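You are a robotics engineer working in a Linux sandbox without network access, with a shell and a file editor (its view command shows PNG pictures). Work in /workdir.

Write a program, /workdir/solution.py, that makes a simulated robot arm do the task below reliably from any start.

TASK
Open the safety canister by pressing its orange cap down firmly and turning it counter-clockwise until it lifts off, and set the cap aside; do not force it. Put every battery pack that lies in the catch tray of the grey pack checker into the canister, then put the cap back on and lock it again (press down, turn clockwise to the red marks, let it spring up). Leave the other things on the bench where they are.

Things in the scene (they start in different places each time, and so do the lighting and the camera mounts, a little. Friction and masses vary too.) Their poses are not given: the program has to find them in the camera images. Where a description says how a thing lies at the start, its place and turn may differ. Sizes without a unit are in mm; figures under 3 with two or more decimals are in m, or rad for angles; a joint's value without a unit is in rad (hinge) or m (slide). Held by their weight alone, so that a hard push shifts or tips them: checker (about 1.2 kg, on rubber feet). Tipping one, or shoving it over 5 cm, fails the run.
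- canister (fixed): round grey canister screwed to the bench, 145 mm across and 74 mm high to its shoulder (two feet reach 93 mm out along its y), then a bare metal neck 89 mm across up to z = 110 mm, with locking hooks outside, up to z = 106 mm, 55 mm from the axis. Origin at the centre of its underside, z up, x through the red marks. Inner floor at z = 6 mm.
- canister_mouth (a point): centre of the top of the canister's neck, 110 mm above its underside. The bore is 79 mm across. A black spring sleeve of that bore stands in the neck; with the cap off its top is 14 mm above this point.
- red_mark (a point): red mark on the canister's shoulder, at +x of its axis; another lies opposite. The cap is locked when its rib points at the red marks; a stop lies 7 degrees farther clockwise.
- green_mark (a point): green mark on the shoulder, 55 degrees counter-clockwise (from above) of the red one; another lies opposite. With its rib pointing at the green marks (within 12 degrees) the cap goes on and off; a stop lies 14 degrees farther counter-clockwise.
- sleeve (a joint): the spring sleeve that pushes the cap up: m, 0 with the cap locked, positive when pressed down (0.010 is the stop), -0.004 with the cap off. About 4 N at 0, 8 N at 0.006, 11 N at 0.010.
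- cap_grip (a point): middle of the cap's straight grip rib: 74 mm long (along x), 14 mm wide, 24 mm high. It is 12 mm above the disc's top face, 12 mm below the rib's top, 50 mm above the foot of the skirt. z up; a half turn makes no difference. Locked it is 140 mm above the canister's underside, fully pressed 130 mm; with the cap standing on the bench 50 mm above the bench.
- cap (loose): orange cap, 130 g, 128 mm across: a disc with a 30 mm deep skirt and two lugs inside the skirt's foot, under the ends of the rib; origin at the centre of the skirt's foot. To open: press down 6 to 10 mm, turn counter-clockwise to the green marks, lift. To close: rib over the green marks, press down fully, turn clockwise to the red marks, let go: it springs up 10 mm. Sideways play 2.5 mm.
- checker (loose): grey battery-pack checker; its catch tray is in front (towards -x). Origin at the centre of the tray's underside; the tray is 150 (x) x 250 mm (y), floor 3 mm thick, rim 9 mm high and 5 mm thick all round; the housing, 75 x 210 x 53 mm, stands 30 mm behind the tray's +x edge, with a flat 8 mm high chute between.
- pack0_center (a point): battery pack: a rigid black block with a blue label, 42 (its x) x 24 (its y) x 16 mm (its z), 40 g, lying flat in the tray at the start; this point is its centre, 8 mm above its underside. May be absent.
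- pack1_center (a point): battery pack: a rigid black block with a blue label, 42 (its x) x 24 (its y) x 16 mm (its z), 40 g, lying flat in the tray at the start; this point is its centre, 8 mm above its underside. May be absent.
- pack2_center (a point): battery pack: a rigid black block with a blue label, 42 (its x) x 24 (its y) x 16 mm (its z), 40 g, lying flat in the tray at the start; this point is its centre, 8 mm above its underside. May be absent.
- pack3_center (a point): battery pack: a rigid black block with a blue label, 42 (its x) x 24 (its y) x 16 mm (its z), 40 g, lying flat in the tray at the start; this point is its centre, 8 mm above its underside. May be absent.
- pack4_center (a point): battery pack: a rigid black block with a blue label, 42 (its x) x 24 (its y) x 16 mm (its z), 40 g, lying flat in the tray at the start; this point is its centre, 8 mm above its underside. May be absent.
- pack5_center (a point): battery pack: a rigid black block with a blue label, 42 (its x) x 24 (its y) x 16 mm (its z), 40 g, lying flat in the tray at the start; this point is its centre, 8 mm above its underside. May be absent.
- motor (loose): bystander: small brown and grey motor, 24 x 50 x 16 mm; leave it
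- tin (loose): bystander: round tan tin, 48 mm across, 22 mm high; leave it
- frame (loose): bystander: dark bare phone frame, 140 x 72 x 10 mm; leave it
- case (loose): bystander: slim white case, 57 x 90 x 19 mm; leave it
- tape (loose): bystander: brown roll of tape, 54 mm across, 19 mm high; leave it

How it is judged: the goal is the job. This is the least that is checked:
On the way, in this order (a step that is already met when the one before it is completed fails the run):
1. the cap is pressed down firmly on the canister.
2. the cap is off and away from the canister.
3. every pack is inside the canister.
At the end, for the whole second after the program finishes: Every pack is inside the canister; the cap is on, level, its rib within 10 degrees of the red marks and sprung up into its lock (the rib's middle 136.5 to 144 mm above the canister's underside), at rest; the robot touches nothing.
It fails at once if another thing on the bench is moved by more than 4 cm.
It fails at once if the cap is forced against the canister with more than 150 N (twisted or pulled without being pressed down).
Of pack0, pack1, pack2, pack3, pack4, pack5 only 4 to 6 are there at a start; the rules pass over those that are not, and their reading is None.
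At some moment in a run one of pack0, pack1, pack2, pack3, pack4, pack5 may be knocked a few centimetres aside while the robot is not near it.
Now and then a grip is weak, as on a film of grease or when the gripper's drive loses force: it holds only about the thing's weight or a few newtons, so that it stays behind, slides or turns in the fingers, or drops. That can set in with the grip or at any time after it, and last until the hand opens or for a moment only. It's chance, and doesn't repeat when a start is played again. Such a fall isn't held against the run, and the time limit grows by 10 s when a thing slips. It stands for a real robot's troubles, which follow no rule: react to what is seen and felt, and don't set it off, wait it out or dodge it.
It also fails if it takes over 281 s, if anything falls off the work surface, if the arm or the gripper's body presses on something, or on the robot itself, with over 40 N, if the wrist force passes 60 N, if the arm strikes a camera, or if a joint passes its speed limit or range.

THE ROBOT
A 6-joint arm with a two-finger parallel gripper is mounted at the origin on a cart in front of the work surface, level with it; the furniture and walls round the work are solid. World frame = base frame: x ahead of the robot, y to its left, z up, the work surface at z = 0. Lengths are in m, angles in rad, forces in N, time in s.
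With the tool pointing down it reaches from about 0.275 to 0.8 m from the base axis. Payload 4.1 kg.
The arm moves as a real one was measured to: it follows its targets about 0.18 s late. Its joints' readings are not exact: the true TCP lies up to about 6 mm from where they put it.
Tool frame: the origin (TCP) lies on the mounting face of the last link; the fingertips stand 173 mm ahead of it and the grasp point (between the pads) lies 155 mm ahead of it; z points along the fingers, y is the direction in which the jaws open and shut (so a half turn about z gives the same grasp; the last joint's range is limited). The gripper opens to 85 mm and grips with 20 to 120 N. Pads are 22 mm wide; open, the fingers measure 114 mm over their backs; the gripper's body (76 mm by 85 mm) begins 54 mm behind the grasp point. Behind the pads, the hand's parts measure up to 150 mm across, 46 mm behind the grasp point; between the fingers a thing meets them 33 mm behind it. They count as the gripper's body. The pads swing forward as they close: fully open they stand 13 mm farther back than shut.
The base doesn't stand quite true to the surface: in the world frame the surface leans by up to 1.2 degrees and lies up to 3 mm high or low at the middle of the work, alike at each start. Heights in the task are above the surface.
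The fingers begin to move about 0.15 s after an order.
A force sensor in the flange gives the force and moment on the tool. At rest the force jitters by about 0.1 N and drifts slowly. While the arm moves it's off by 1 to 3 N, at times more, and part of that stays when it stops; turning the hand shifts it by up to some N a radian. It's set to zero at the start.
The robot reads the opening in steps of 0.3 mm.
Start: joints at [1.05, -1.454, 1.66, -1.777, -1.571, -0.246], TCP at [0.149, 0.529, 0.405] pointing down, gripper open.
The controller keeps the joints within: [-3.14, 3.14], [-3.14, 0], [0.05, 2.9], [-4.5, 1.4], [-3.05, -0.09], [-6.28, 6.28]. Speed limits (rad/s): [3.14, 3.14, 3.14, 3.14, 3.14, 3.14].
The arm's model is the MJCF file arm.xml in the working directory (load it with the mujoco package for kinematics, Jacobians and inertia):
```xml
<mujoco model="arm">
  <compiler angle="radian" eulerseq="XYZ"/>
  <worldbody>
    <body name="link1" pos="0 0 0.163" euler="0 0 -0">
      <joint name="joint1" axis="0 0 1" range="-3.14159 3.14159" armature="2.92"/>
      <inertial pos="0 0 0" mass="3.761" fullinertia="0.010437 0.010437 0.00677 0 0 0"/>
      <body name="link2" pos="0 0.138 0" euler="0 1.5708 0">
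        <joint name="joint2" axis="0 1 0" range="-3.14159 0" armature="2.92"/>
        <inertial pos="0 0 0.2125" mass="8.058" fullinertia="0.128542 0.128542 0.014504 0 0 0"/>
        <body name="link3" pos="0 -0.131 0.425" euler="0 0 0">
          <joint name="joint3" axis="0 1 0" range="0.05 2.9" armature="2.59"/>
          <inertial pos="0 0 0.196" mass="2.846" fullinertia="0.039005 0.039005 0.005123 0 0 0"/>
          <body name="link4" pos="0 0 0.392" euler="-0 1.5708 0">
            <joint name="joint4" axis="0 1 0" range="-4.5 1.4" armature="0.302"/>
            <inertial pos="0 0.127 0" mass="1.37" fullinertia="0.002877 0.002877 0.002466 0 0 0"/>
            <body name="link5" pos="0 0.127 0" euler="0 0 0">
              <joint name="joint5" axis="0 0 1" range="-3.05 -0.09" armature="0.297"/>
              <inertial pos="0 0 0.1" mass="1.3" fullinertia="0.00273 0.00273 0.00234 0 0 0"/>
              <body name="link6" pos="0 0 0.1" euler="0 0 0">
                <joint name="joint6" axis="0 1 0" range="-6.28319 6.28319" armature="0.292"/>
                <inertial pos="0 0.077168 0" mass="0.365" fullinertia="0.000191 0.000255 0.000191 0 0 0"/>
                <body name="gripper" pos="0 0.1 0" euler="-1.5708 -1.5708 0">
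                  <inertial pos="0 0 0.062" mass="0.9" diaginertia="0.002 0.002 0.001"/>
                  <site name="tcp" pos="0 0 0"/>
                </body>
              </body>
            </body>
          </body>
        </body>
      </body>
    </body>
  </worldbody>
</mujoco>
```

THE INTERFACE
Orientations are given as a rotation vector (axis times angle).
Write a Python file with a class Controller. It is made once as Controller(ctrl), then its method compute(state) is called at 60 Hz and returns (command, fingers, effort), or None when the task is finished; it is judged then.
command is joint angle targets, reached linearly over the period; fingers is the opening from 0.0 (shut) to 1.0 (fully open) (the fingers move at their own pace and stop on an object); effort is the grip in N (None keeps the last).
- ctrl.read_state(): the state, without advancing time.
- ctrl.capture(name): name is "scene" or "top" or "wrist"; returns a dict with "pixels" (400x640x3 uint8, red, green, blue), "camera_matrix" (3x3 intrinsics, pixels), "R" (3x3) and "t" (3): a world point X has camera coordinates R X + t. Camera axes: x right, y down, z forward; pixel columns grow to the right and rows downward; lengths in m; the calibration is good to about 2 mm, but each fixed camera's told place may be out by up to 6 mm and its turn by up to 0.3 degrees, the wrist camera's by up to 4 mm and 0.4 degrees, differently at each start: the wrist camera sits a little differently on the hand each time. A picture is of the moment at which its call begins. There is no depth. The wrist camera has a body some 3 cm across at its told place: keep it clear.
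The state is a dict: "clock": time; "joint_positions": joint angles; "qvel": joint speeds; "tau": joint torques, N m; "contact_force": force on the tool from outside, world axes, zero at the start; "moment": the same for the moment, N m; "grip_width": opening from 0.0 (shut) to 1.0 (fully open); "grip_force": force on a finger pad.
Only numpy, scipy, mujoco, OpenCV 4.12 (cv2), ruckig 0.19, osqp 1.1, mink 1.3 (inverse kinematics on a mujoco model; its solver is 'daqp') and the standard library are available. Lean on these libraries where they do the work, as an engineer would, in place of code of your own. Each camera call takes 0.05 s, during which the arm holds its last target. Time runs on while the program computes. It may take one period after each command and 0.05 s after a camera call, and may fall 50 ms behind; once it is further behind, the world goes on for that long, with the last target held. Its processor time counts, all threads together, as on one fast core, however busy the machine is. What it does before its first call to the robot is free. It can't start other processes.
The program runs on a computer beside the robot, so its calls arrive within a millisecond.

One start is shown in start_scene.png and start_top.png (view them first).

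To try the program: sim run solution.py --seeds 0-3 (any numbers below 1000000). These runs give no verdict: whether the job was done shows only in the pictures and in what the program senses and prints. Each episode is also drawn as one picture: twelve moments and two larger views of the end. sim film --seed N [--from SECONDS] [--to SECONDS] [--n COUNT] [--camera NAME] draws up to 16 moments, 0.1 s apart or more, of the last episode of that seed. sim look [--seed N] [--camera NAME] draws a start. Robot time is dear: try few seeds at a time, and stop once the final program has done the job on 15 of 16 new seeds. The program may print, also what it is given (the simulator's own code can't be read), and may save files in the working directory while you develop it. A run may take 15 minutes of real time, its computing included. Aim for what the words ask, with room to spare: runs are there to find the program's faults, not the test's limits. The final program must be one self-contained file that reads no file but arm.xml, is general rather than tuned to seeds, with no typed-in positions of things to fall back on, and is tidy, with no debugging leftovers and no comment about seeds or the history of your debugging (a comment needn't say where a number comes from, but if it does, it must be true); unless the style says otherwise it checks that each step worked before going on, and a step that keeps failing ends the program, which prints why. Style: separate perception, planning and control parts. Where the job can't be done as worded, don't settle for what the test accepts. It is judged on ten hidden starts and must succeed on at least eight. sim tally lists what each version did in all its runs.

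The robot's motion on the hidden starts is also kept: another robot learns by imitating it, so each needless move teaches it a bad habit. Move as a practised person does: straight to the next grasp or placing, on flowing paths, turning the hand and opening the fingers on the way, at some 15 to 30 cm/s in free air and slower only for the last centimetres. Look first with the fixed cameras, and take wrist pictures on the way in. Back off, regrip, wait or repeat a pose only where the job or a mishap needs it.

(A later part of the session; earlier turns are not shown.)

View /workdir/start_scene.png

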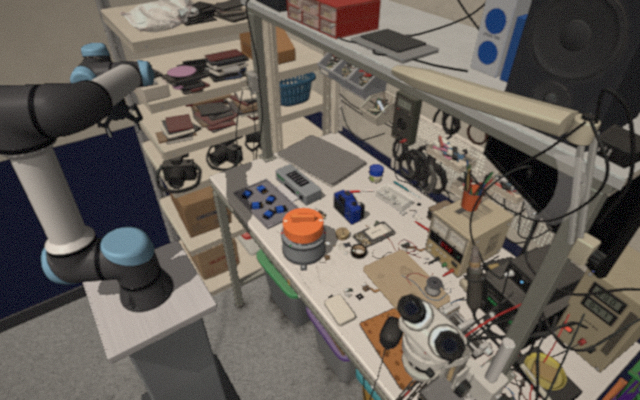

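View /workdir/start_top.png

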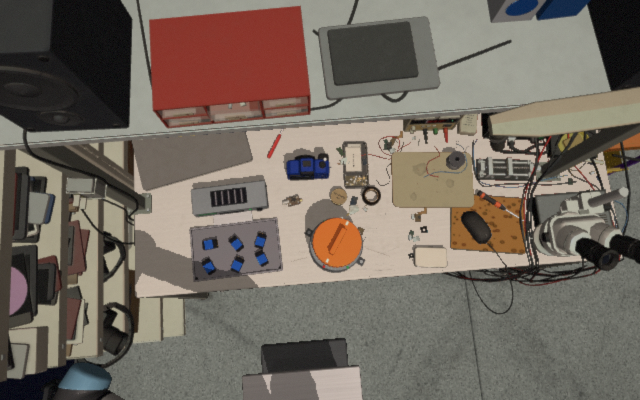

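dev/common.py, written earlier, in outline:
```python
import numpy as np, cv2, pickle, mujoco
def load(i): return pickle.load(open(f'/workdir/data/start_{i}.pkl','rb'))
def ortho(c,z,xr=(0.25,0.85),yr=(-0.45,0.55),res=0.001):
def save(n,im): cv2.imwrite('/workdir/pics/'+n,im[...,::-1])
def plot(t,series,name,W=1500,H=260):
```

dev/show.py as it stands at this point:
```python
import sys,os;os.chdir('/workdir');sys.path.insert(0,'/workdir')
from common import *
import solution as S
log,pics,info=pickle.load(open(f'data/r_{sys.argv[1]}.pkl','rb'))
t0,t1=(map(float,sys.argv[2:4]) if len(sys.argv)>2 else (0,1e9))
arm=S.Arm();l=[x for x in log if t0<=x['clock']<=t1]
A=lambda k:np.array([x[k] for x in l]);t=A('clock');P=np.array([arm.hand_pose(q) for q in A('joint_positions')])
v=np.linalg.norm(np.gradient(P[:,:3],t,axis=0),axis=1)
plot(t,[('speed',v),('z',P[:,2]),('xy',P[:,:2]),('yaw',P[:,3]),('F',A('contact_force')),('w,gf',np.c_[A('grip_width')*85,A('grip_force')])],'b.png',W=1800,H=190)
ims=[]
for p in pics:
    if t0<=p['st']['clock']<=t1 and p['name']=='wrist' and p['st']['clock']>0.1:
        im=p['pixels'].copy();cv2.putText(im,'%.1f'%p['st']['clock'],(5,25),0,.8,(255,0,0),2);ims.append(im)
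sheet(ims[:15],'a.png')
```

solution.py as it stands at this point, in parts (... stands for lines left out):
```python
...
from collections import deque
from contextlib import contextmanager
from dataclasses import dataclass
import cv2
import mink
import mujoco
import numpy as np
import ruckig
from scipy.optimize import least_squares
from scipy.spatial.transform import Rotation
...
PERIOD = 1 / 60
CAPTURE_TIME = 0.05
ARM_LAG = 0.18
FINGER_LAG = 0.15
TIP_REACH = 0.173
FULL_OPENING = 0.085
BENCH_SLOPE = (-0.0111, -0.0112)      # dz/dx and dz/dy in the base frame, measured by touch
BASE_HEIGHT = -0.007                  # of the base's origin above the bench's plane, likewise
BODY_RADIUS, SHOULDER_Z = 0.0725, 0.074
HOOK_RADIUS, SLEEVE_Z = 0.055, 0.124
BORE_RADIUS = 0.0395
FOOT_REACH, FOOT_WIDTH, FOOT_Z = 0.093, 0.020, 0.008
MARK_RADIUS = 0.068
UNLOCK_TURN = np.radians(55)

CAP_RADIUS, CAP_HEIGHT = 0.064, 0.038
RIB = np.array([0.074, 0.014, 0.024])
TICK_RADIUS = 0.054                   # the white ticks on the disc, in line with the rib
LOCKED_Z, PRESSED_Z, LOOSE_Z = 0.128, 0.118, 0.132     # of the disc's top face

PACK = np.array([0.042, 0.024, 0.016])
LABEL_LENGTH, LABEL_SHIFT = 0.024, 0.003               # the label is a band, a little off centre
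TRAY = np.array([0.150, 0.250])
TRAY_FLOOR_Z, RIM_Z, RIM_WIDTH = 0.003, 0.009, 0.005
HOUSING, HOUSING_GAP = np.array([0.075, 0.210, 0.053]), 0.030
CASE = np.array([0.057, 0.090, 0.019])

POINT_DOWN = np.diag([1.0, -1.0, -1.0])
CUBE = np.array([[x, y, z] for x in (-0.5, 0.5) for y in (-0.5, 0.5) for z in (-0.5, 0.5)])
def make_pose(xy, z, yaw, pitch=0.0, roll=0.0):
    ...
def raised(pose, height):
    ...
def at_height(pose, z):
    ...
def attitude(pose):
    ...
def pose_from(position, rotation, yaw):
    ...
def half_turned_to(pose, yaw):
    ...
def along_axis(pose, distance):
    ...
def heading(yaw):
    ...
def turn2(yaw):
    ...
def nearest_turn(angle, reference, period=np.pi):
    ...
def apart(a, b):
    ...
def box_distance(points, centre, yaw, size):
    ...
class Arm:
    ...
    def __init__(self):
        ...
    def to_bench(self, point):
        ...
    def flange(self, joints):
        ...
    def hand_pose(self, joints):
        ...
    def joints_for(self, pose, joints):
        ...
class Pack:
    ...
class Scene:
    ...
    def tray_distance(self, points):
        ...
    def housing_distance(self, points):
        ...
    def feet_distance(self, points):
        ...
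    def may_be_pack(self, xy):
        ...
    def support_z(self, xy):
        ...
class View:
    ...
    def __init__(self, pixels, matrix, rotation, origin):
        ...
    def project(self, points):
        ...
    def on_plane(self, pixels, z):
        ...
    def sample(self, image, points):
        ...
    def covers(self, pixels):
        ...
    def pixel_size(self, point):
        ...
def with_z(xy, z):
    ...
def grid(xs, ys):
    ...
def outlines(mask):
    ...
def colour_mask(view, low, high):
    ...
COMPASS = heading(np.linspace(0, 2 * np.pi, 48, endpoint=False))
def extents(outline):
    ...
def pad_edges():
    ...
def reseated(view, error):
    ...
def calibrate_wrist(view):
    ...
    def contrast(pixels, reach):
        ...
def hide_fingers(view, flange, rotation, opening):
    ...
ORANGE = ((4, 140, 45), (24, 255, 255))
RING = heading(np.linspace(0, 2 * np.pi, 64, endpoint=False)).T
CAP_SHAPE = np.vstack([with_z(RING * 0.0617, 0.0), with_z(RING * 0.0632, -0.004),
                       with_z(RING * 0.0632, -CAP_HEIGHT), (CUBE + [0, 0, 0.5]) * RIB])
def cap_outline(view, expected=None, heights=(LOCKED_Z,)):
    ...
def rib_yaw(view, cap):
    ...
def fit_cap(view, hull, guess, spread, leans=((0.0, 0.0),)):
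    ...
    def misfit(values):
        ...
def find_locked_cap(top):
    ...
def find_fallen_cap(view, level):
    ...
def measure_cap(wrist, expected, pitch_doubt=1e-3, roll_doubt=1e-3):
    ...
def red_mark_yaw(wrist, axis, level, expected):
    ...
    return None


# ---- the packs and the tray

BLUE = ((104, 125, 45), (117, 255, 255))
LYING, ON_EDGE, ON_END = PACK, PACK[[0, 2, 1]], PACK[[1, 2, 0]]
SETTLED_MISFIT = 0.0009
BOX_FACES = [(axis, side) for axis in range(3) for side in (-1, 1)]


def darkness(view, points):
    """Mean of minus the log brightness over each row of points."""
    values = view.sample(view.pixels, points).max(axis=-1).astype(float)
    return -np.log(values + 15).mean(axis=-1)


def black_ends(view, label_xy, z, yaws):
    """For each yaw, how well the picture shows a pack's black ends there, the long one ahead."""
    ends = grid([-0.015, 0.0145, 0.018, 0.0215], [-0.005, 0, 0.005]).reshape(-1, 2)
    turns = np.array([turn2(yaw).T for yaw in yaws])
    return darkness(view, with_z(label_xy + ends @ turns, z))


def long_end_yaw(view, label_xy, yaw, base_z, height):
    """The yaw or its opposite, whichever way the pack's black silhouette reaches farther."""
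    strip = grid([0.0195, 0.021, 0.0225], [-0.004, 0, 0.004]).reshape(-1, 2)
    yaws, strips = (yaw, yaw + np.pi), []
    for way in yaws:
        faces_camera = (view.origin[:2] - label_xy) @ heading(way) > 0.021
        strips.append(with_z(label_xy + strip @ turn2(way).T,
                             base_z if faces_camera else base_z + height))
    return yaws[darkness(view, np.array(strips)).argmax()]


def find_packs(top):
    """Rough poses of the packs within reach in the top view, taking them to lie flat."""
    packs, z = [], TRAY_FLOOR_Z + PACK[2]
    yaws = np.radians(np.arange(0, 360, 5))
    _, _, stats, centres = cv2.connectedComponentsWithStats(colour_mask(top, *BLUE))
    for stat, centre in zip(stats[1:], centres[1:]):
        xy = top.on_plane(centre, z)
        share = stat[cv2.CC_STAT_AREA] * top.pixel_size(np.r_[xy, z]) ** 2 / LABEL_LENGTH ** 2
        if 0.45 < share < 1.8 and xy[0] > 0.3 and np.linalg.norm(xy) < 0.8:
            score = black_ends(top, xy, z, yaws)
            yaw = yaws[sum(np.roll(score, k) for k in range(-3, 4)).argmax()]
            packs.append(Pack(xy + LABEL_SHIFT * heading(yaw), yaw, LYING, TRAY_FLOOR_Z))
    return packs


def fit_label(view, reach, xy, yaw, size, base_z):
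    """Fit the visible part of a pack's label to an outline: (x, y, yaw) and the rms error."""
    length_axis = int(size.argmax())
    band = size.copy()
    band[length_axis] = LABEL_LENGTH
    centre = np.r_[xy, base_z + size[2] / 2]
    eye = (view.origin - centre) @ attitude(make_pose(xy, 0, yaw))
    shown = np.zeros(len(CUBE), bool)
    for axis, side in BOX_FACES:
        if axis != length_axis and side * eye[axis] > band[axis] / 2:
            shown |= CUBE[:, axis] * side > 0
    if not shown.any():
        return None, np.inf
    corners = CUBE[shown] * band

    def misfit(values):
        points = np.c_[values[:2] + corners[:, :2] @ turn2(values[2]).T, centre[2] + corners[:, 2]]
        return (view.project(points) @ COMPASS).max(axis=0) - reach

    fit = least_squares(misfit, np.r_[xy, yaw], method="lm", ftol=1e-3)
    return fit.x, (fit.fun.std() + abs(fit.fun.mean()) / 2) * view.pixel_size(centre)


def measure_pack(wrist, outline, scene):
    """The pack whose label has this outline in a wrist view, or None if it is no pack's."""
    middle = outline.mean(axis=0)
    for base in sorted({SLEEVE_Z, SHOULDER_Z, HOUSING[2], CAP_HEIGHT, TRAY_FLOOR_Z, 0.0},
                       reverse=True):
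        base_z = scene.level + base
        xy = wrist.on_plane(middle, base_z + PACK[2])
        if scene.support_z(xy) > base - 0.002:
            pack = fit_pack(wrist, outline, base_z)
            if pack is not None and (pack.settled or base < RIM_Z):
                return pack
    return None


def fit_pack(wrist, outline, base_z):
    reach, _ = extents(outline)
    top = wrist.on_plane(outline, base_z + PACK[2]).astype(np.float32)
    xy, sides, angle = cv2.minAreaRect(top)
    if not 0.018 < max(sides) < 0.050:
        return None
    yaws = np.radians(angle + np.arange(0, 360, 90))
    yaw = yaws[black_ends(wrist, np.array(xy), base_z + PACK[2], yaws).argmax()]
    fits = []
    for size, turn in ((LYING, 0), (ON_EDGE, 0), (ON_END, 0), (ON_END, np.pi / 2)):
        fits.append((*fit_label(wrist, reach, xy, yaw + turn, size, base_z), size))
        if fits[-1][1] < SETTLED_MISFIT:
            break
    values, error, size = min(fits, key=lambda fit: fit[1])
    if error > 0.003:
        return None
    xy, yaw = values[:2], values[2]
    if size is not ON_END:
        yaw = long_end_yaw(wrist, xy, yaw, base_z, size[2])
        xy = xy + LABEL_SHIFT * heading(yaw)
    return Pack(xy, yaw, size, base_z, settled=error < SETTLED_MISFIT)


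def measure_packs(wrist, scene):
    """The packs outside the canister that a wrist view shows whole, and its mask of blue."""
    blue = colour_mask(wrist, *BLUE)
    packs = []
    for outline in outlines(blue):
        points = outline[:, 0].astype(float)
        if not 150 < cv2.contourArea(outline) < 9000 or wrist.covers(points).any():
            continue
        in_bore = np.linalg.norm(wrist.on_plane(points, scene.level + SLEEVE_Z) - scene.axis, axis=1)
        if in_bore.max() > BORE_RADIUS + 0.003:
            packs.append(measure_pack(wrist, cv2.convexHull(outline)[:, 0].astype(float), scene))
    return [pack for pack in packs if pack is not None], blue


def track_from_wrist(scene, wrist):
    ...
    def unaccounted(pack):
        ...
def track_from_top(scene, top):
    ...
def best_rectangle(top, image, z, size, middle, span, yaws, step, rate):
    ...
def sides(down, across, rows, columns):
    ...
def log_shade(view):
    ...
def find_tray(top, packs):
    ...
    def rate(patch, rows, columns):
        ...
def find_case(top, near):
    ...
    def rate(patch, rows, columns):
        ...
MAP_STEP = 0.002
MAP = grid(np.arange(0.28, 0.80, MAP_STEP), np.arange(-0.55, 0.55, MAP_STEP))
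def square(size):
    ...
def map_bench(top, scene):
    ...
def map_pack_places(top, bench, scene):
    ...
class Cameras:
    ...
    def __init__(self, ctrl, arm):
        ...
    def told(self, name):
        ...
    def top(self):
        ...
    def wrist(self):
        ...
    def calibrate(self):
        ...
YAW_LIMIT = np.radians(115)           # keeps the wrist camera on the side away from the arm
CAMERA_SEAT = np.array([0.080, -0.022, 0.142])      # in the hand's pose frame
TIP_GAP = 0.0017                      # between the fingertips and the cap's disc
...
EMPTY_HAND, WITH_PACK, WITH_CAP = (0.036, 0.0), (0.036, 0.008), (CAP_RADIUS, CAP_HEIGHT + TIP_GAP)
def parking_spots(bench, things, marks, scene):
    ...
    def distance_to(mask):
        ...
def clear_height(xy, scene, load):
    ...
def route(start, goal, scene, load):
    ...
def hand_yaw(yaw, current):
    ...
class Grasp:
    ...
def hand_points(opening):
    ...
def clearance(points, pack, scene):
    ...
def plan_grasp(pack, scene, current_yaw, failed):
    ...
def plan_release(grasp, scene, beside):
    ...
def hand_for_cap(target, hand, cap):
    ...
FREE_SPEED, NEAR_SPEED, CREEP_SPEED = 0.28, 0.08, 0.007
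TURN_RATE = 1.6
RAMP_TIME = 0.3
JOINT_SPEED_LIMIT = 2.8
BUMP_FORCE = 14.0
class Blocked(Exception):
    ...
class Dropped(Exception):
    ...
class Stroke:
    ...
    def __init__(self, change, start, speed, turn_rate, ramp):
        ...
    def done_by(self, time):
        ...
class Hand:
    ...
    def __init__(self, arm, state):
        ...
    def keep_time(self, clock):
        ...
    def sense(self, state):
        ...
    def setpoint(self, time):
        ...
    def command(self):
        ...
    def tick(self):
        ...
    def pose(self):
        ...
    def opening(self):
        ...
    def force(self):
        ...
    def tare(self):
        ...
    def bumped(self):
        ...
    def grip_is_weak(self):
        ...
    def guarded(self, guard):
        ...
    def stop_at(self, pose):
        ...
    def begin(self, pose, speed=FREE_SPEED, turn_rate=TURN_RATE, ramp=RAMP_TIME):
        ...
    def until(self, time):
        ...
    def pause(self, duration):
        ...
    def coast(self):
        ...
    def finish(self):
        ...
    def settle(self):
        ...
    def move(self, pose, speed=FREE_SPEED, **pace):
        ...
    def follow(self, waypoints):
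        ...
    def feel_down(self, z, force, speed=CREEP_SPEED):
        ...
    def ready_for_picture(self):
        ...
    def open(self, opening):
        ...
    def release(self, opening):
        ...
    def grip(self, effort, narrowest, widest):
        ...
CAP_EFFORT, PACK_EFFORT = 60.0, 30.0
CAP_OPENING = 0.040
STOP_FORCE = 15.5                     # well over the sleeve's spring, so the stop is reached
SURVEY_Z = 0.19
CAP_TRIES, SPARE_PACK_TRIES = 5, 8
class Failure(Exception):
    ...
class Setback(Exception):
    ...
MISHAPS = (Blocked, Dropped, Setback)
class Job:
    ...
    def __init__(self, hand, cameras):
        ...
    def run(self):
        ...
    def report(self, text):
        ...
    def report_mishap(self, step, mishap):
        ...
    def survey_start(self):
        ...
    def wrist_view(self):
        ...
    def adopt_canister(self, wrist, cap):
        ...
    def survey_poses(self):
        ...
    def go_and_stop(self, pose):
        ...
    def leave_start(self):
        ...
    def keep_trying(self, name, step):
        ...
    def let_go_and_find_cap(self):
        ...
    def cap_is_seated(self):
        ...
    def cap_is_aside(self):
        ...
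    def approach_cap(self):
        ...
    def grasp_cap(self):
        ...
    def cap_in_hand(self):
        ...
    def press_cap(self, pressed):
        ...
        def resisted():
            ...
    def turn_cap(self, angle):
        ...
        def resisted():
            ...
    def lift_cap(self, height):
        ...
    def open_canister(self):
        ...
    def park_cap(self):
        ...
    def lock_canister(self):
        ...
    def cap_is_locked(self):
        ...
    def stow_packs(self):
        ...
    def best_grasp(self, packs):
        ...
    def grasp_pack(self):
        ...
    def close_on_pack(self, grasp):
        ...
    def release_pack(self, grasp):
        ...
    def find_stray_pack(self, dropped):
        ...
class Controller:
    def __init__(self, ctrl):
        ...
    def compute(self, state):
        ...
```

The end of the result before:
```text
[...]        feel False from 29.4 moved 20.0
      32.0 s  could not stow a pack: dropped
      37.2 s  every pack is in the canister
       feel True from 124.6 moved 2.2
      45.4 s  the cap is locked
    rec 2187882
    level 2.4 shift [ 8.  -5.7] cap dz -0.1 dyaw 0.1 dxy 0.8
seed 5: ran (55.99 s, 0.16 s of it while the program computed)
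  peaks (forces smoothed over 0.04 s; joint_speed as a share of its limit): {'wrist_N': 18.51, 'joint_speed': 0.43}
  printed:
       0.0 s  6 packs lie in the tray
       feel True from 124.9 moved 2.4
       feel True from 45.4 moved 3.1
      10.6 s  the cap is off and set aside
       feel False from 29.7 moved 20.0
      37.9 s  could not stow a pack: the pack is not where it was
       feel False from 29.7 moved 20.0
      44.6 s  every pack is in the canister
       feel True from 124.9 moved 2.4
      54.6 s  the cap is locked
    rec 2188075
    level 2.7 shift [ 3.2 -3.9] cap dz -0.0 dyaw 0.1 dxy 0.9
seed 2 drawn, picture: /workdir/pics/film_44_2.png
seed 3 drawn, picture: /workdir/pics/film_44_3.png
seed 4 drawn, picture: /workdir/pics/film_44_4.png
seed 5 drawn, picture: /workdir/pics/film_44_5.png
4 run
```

```bash
cd /workdir/dev; cat > t3.py <<'E'
import sys,os,glob;os.chdir('/workdir');sys.path.insert(0,'/workdir')
from common import *
import solution as S
from solution import *
class Fake:
    def read_state(s): return s.p['st']
    def capture(s,n): return s.p
def loadrun(f):
    log,pics,info=pickle.load(open(f,'rb'));fk=Fake();cam=Cameras(fk,Arm());cam.wrist_error=info['err'];cam.top_error=info['terr']
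    sc=Scene(info['axis'],info['red'],make_pose(info['spots'][0],info['level']+.038,0),*info['tray'],[],level=info['level'])
    return log,pics,info,fk,cam,sc
if __name__=='__main__':
  FL=S.fit_label;calls=[]
  def fl(view,reach,xy,yaw,size,b):
    r=FL(view,reach,xy,yaw,size,b);calls.append((r,size,b));return r
  S.fit_label=fl
  crops=[];errs=[];piles=[]
  for f in sorted(glob.glob('data/r_*'))[-int(sys.argv[1]):]:
    log,pics,info,fk,cam,sc=loadrun(f)
    fk.p=[p for p in pics if p['name']=='top'][-1];t=cam.top();u,v=t.project(np.r_[sc.axis,.1]).astype(int);piles.append(cv2.resize(t.pixels[v-30:v+30,u-30:u+30],(180,180),interpolation=cv2.INTER_CUBIC))
    for p in pics[2:]:
        if p['name']!='wrist': continue
        fk.p=p;w,h=cam.wrist()
        if h[2]>.125 or p['st']['grip_width']<.3: continue
        blue=S.label_mask(w) if hasattr(S,'label_mask') else colour_mask(w,*BLUE)
        for o in outlines(blue):
            pts=o[:,0].astype(float)
            if not 150<cv2.contourArea(o)<9000 or w.covers(pts).any(): continue
            calls.clear();pk=measure_pack(w,cv2.convexHull(o)[:,0].astype(float),sc)
            if pk is None: continue
            near=apart(pk.xy,h)<.07;e=[round(c[0][1]*1e3,2) for c in calls]
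            if near: errs.append(e[0])
            if near or not pk.settled:
                im=w.pixels.copy();cv2.drawContours(im,[o],0,(255,0,0),1);c=pts.mean(0).astype(int)
                im=cv2.resize(cv2.getRectSubPix(im,(90,90),tuple(map(float,c))),None,fx=2,fy=2,interpolation=0)
                B=np.c_[pk.xy+(CUBE*pk.size)[:,:2]@turn2(pk.yaw).T,pk.base_z+(CUBE[:,2]+.5)*pk.size[2]]
                for q in w.project(B): cv2.circle(im,tuple(((q-c+45)*2).astype(int)),2,(255,255,0),-1)
                cv2.putText(im,str(e[:2]),(2,14),0,.45,(0,255,0) if near else (255,0,255));crops.append(im)
  print(np.sort(errs));sheet(piles+crops[:70],'a.png',10)
E
python t3.py 5
```

View /workdir/pics/a.png

View /workdir/pics/part_0_1.png

```text
[0.25 0.32 0.35 0.4  0.43 0.46 0.47 0.5  0.52 0.53 0.53 0.55 0.55 0.56
 0.61 0.63 0.63 0.65 0.68 0.69 0.71 0.72 0.74 0.79 0.79 0.8  0.85 0.96
 1.06 1.21 1.26 1.31 1.48 1.5  1.6  1.73 2.17]
```

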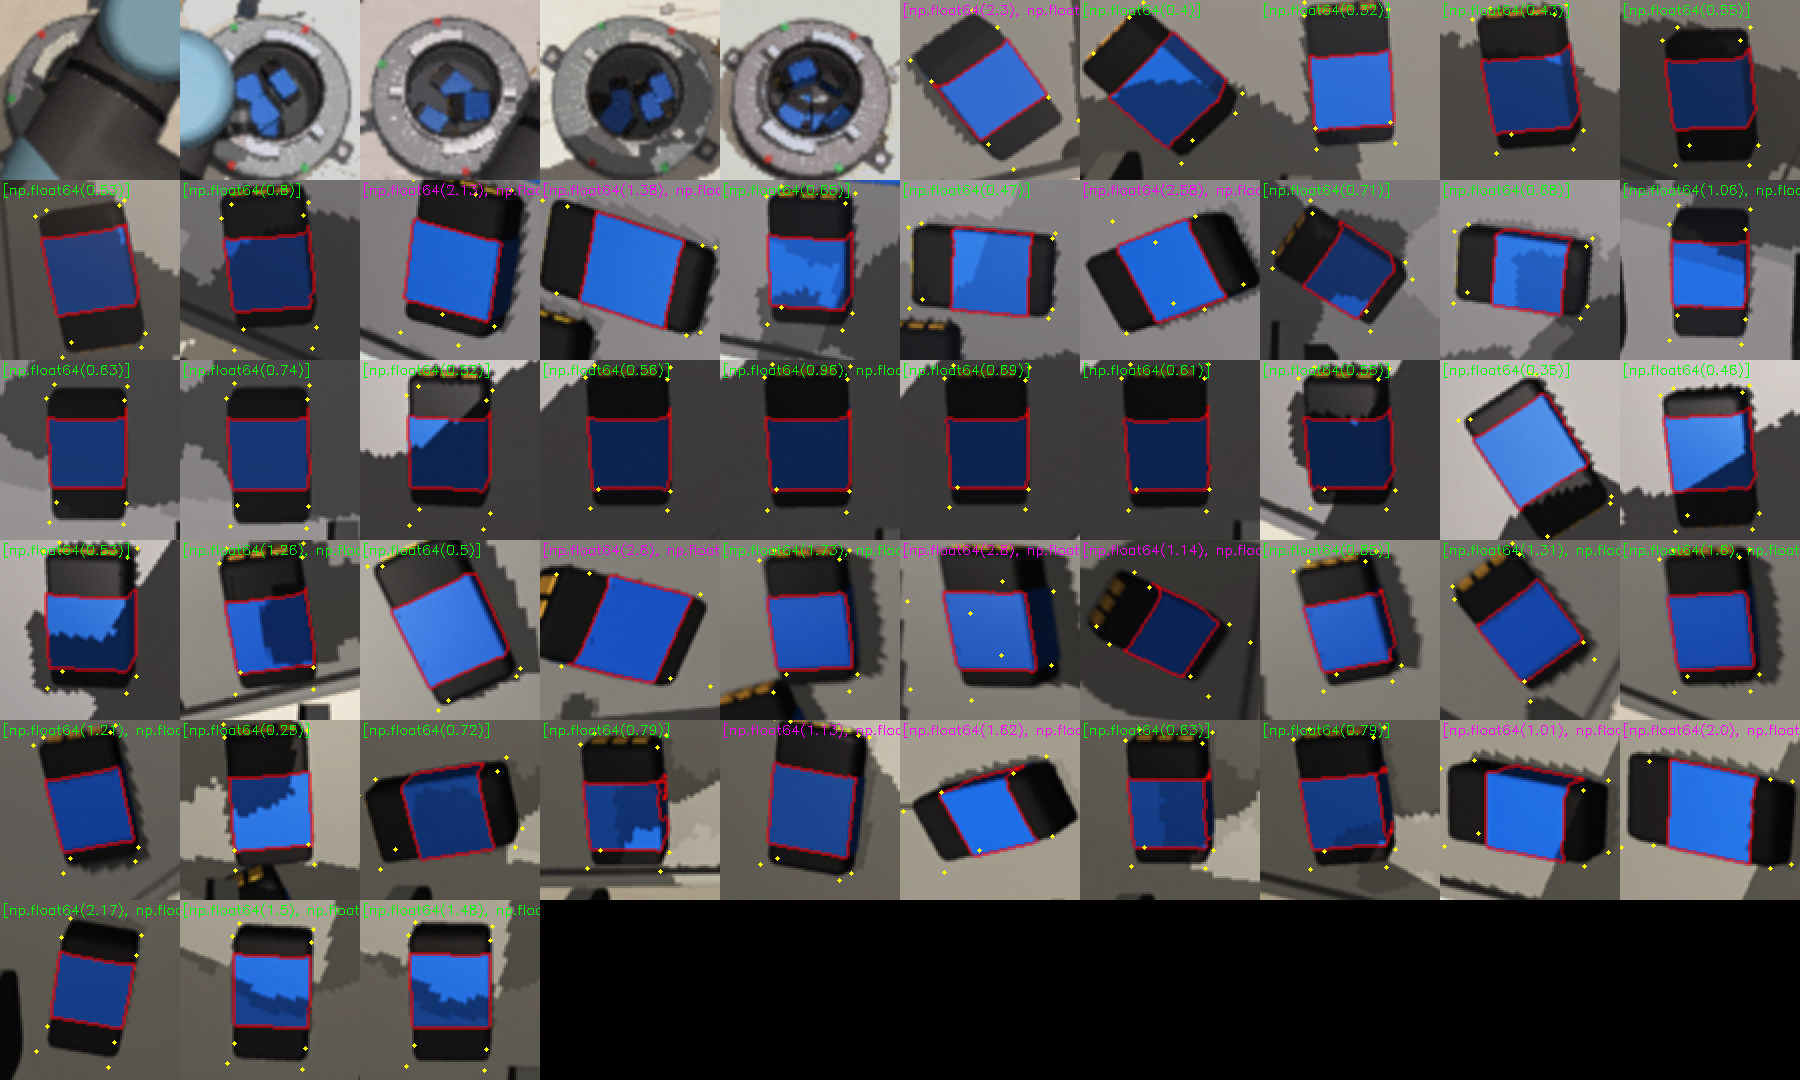

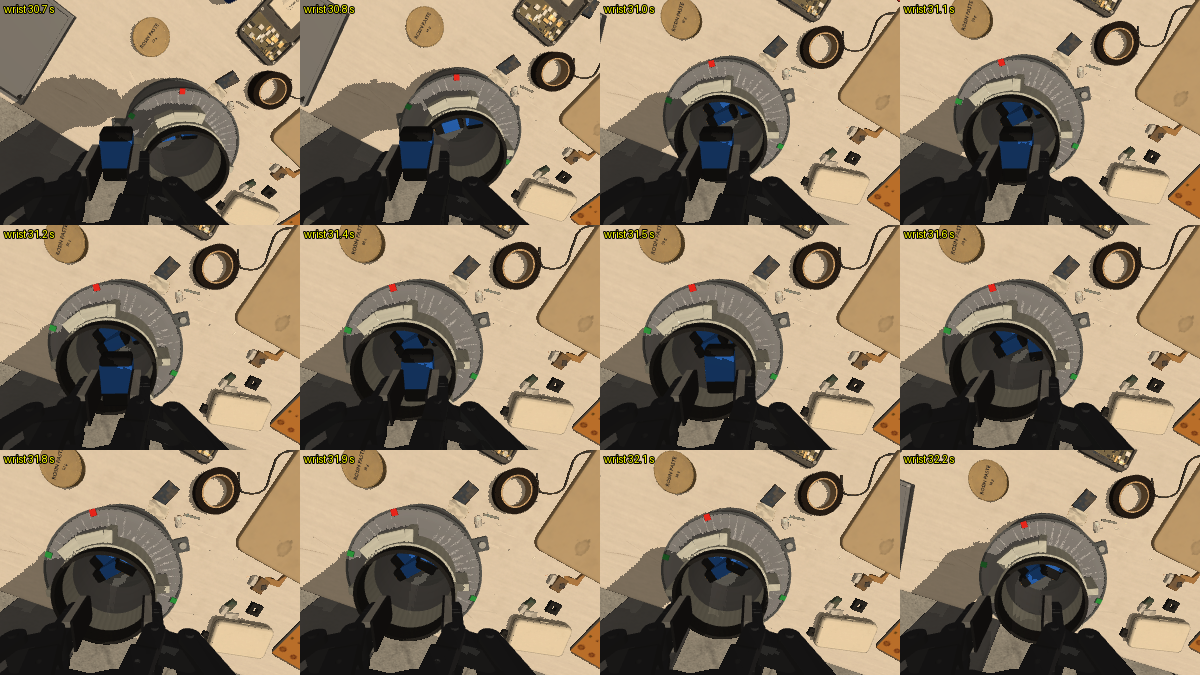

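```bash
cd /workdir; python - <<'E'
s=open('solution.py').read()
a=s.index("def long_end_yaw");b=s.index("def find_packs")
s=s[:a]+'''def long_end_yaw(view, label_xy, yaw, base_z, height):
    """The yaw or its opposite: the way from the label in which the black body reaches farther."""
    def edge(way, reach):
        faces_camera = (view.origin[:2] - label_xy) @ heading(way) > reach
        rows = grid(reach + np.array([-0.003, -0.002, 0.001, 0.002]), np.linspace(-0.006, 0.006, 7))
        dark = darkness(view, with_z(label_xy + rows @ turn2(way).T,
                                     base_z + (0.001 if faces_camera else height - 0.001)))
        return np.clip(dark @ [1, 1, -1, -1], -1.0, 1.0)

    long, short = PACK[0] / 2 + LABEL_SHIFT, PACK[0] / 2 - LABEL_SHIFT
    return max((yaw, yaw + np.pi), key=lambda way: edge(way, long) + edge(way + np.pi, short))


'''+s[b:]
s=s.replace("    blue = colour_mask(wrist, *BLUE)\n","    blue = label_mask(wrist)\n")
s=s.replace('''def darkness(''','''def label_mask(wrist):
    """Where a wrist view is as blue as a label, its shaded sides included."""
    red, _, blue = cv2.split(wrist.pixels)
    mask = colour_mask(wrist, (100, 125, 0), (122, 255, 255)) & cv2.inRange(cv2.subtract(blue, red), 14, 255)
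    return cv2.morphologyEx(mask, cv2.MORPH_OPEN, square(2))


def darkness(''').replace("cv2.morphologyEx(mask, cv2.MORPH_OPEN, square(2))","cv2.medianBlur(mask, 3)")
open('solution.py','w').write(s)
E
cd dev; sed -i 's/e=\[round(c\[0\]\[1\]\*1e3,2)/e=[round(float(c[0][1])*1e3,2)/' t3.py; for L in 0.022 0.023 0.024; do sed "s/^if __name__/S.LABEL_LENGTH=$L\nif __name__/" t3.py > t3b.py; python t3b.py 5; done
```

View /workdir/pics/a.png

```text
[0.34 0.38 0.38 0.4  0.41 0.41 0.41 0.42 0.42 0.46 0.46 0.47 0.47 0.48
 0.49 0.5  0.51 0.51 0.51 0.55 0.56 0.58 0.58 0.6  0.6  0.65 0.66 0.67
 0.81 0.84 0.85 0.93 1.   1.08 1.23 1.29 1.81]
[0.25 0.29 0.35 0.35 0.4  0.42 0.45 0.46 0.48 0.48 0.49 0.5  0.5  0.51
 0.51 0.52 0.54 0.55 0.57 0.57 0.58 0.59 0.59 0.61 0.62 0.62 0.67 0.72
 0.91 0.97 1.03 1.09 1.18 1.27 1.39 1.46 1.99]
[0.32 0.36 0.39 0.52 0.53 0.53 0.57 0.57 0.6  0.61 0.62 0.62 0.66 0.68
 0.69 0.7  0.7  0.72 0.73 0.74 0.76 0.76 0.76 0.77 0.78 0.8  0.81 0.92
 1.06 1.17 1.23 1.29 1.39 1.47 1.57 1.65 2.19]
```

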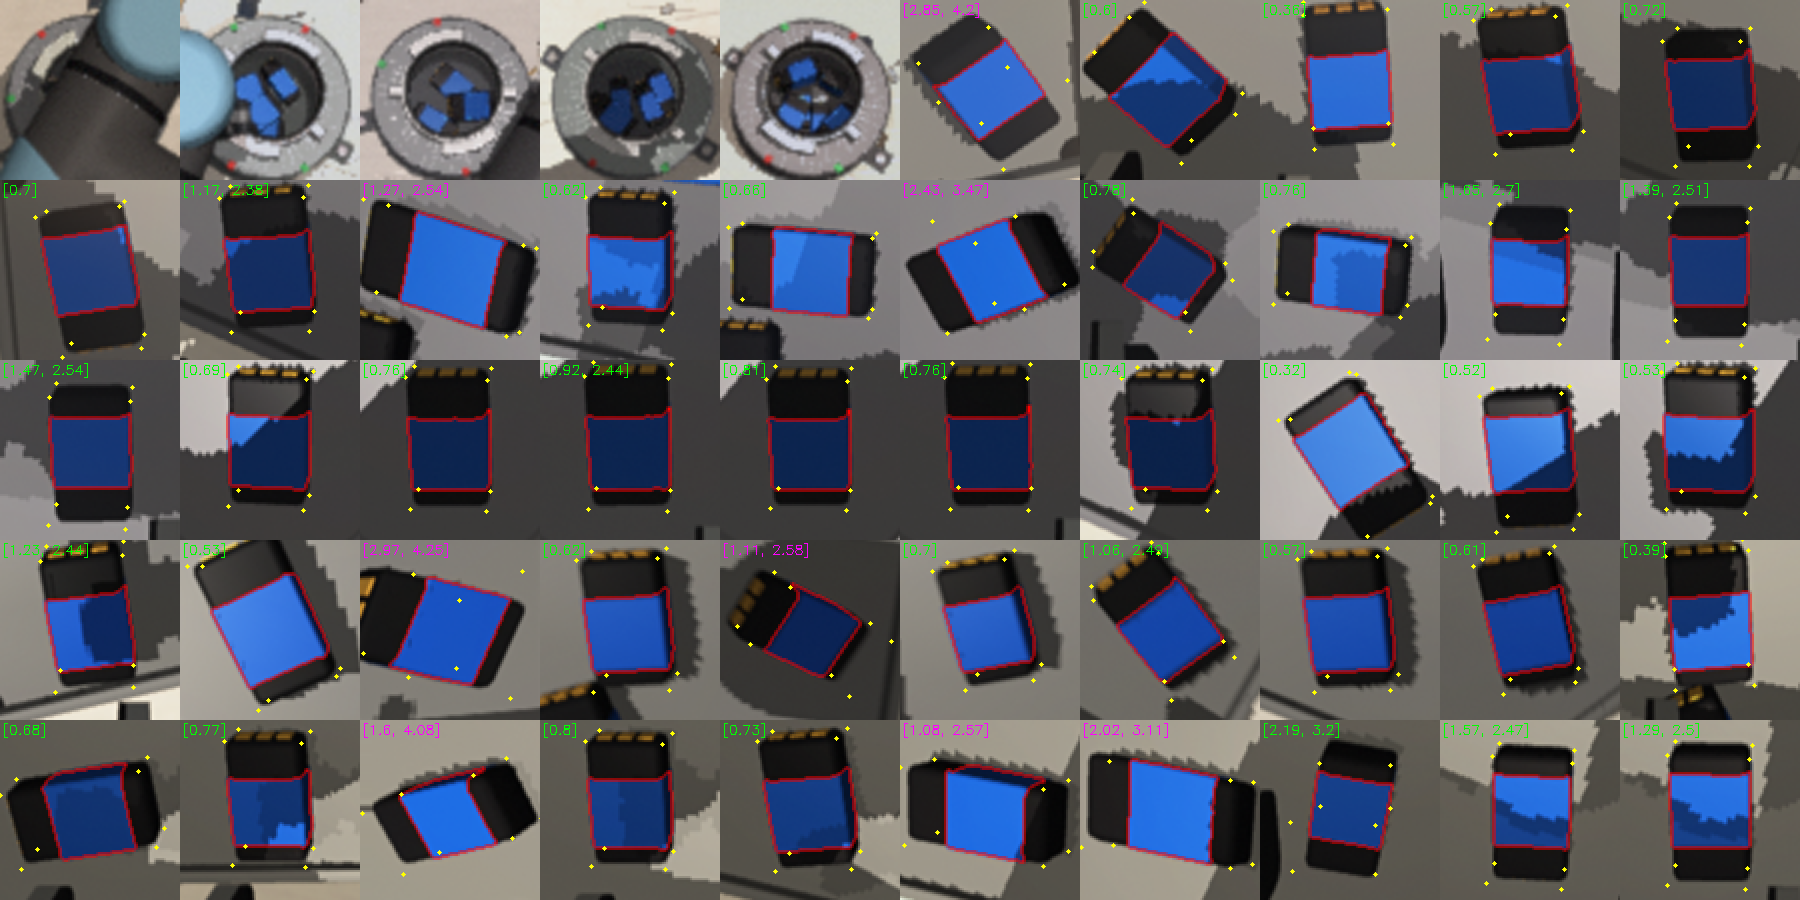

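```bash
cd /workdir; python - <<'E'
s=open('solution.py').read()
a=s.index("def fit_label");b=s.index("def measure_pack(")
s=s[:a]+'''def fit_label(view, reach, xy, yaw, size, base_z):
    """Fit the visible part of a pack's label to an outline: (x, y, yaw) and the error."""
    length_axis = int(size.argmax())
    band = size.copy()
    band[length_axis] = LABEL_LENGTH
    centre = np.r_[xy, base_z + size[2] / 2]
    eye = (view.origin - centre) @ attitude(make_pose(xy, 0, yaw))
    facing = np.where(np.arange(3) == length_axis, 0, np.abs(eye) - band / 2) / np.linalg.norm(eye)

    def fit_faces(axes):
        corners = CUBE[(CUBE * eye > 0)[:, axes].any(axis=1)] * band

        def misfit(values):
            flat = values[:2] + corners[:, :2] @ turn2(values[2]).T
            return (view.project(np.c_[flat, centre[2] + corners[:, 2]]) @ COMPASS).max(axis=0) - reach

        fit = least_squares(misfit, np.r_[xy, yaw], method="lm", ftol=1e-3)
        return fit.x, (fit.fun.std() + abs(fit.fun.mean()) / 2) * view.pixel_size(centre)

    # A face that is seen nearly edge-on may or may not show.
    choices = {tuple(np.flatnonzero(facing > least)) for least in (0.0, 0.25)} - {()}
    return min((fit_faces(list(axes)) for axes in choices), key=lambda fit: fit[1],
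               default=(None, np.inf))


'''+s[b:]
s=s.replace('''            break
    values, error, size = min(fits, key=lambda fit: fit[1])
    if error > 0.003:''','''            break
    else:
        fits = fits[:2]
    values, error, size = min(fits, key=lambda fit: fit[1])
    if error > 0.0035:''')
s=s.replace("BOX_FACES = [(axis, side) for axis in range(3) for side in (-1, 1)]\n","").replace("LABEL_SHIFT = 0.024, 0.003 ","LABEL_SHIFT = 0.0225, 0.003").replace("SETTLED_MISFIT = 0.0009","SETTLED_MISFIT = 0.0011")
s=s.replace("if 0.45 < share < 1.8","if 0.5 < share < 2.05")
open('solution.py','w').write(s)
E
cd dev; python t3.py 5; python show.py 2187885 10.5 22; cp ../pics/a.png ../pics/c.png;python t3.py 5 >/dev/null
```

View /workdir/pics/a.png

View /workdir/pics/b.png

```text
[0.3  0.33 0.37 0.37 0.37 0.4  0.43 0.43 0.44 0.44 0.45 0.45 0.46 0.46
 0.47 0.47 0.48 0.48 0.49 0.49 0.5  0.51 0.51 0.52 0.53 0.53 0.55 0.56
 0.59 0.59 0.61 0.63 0.65 0.79 0.8  0.84 0.97]
```

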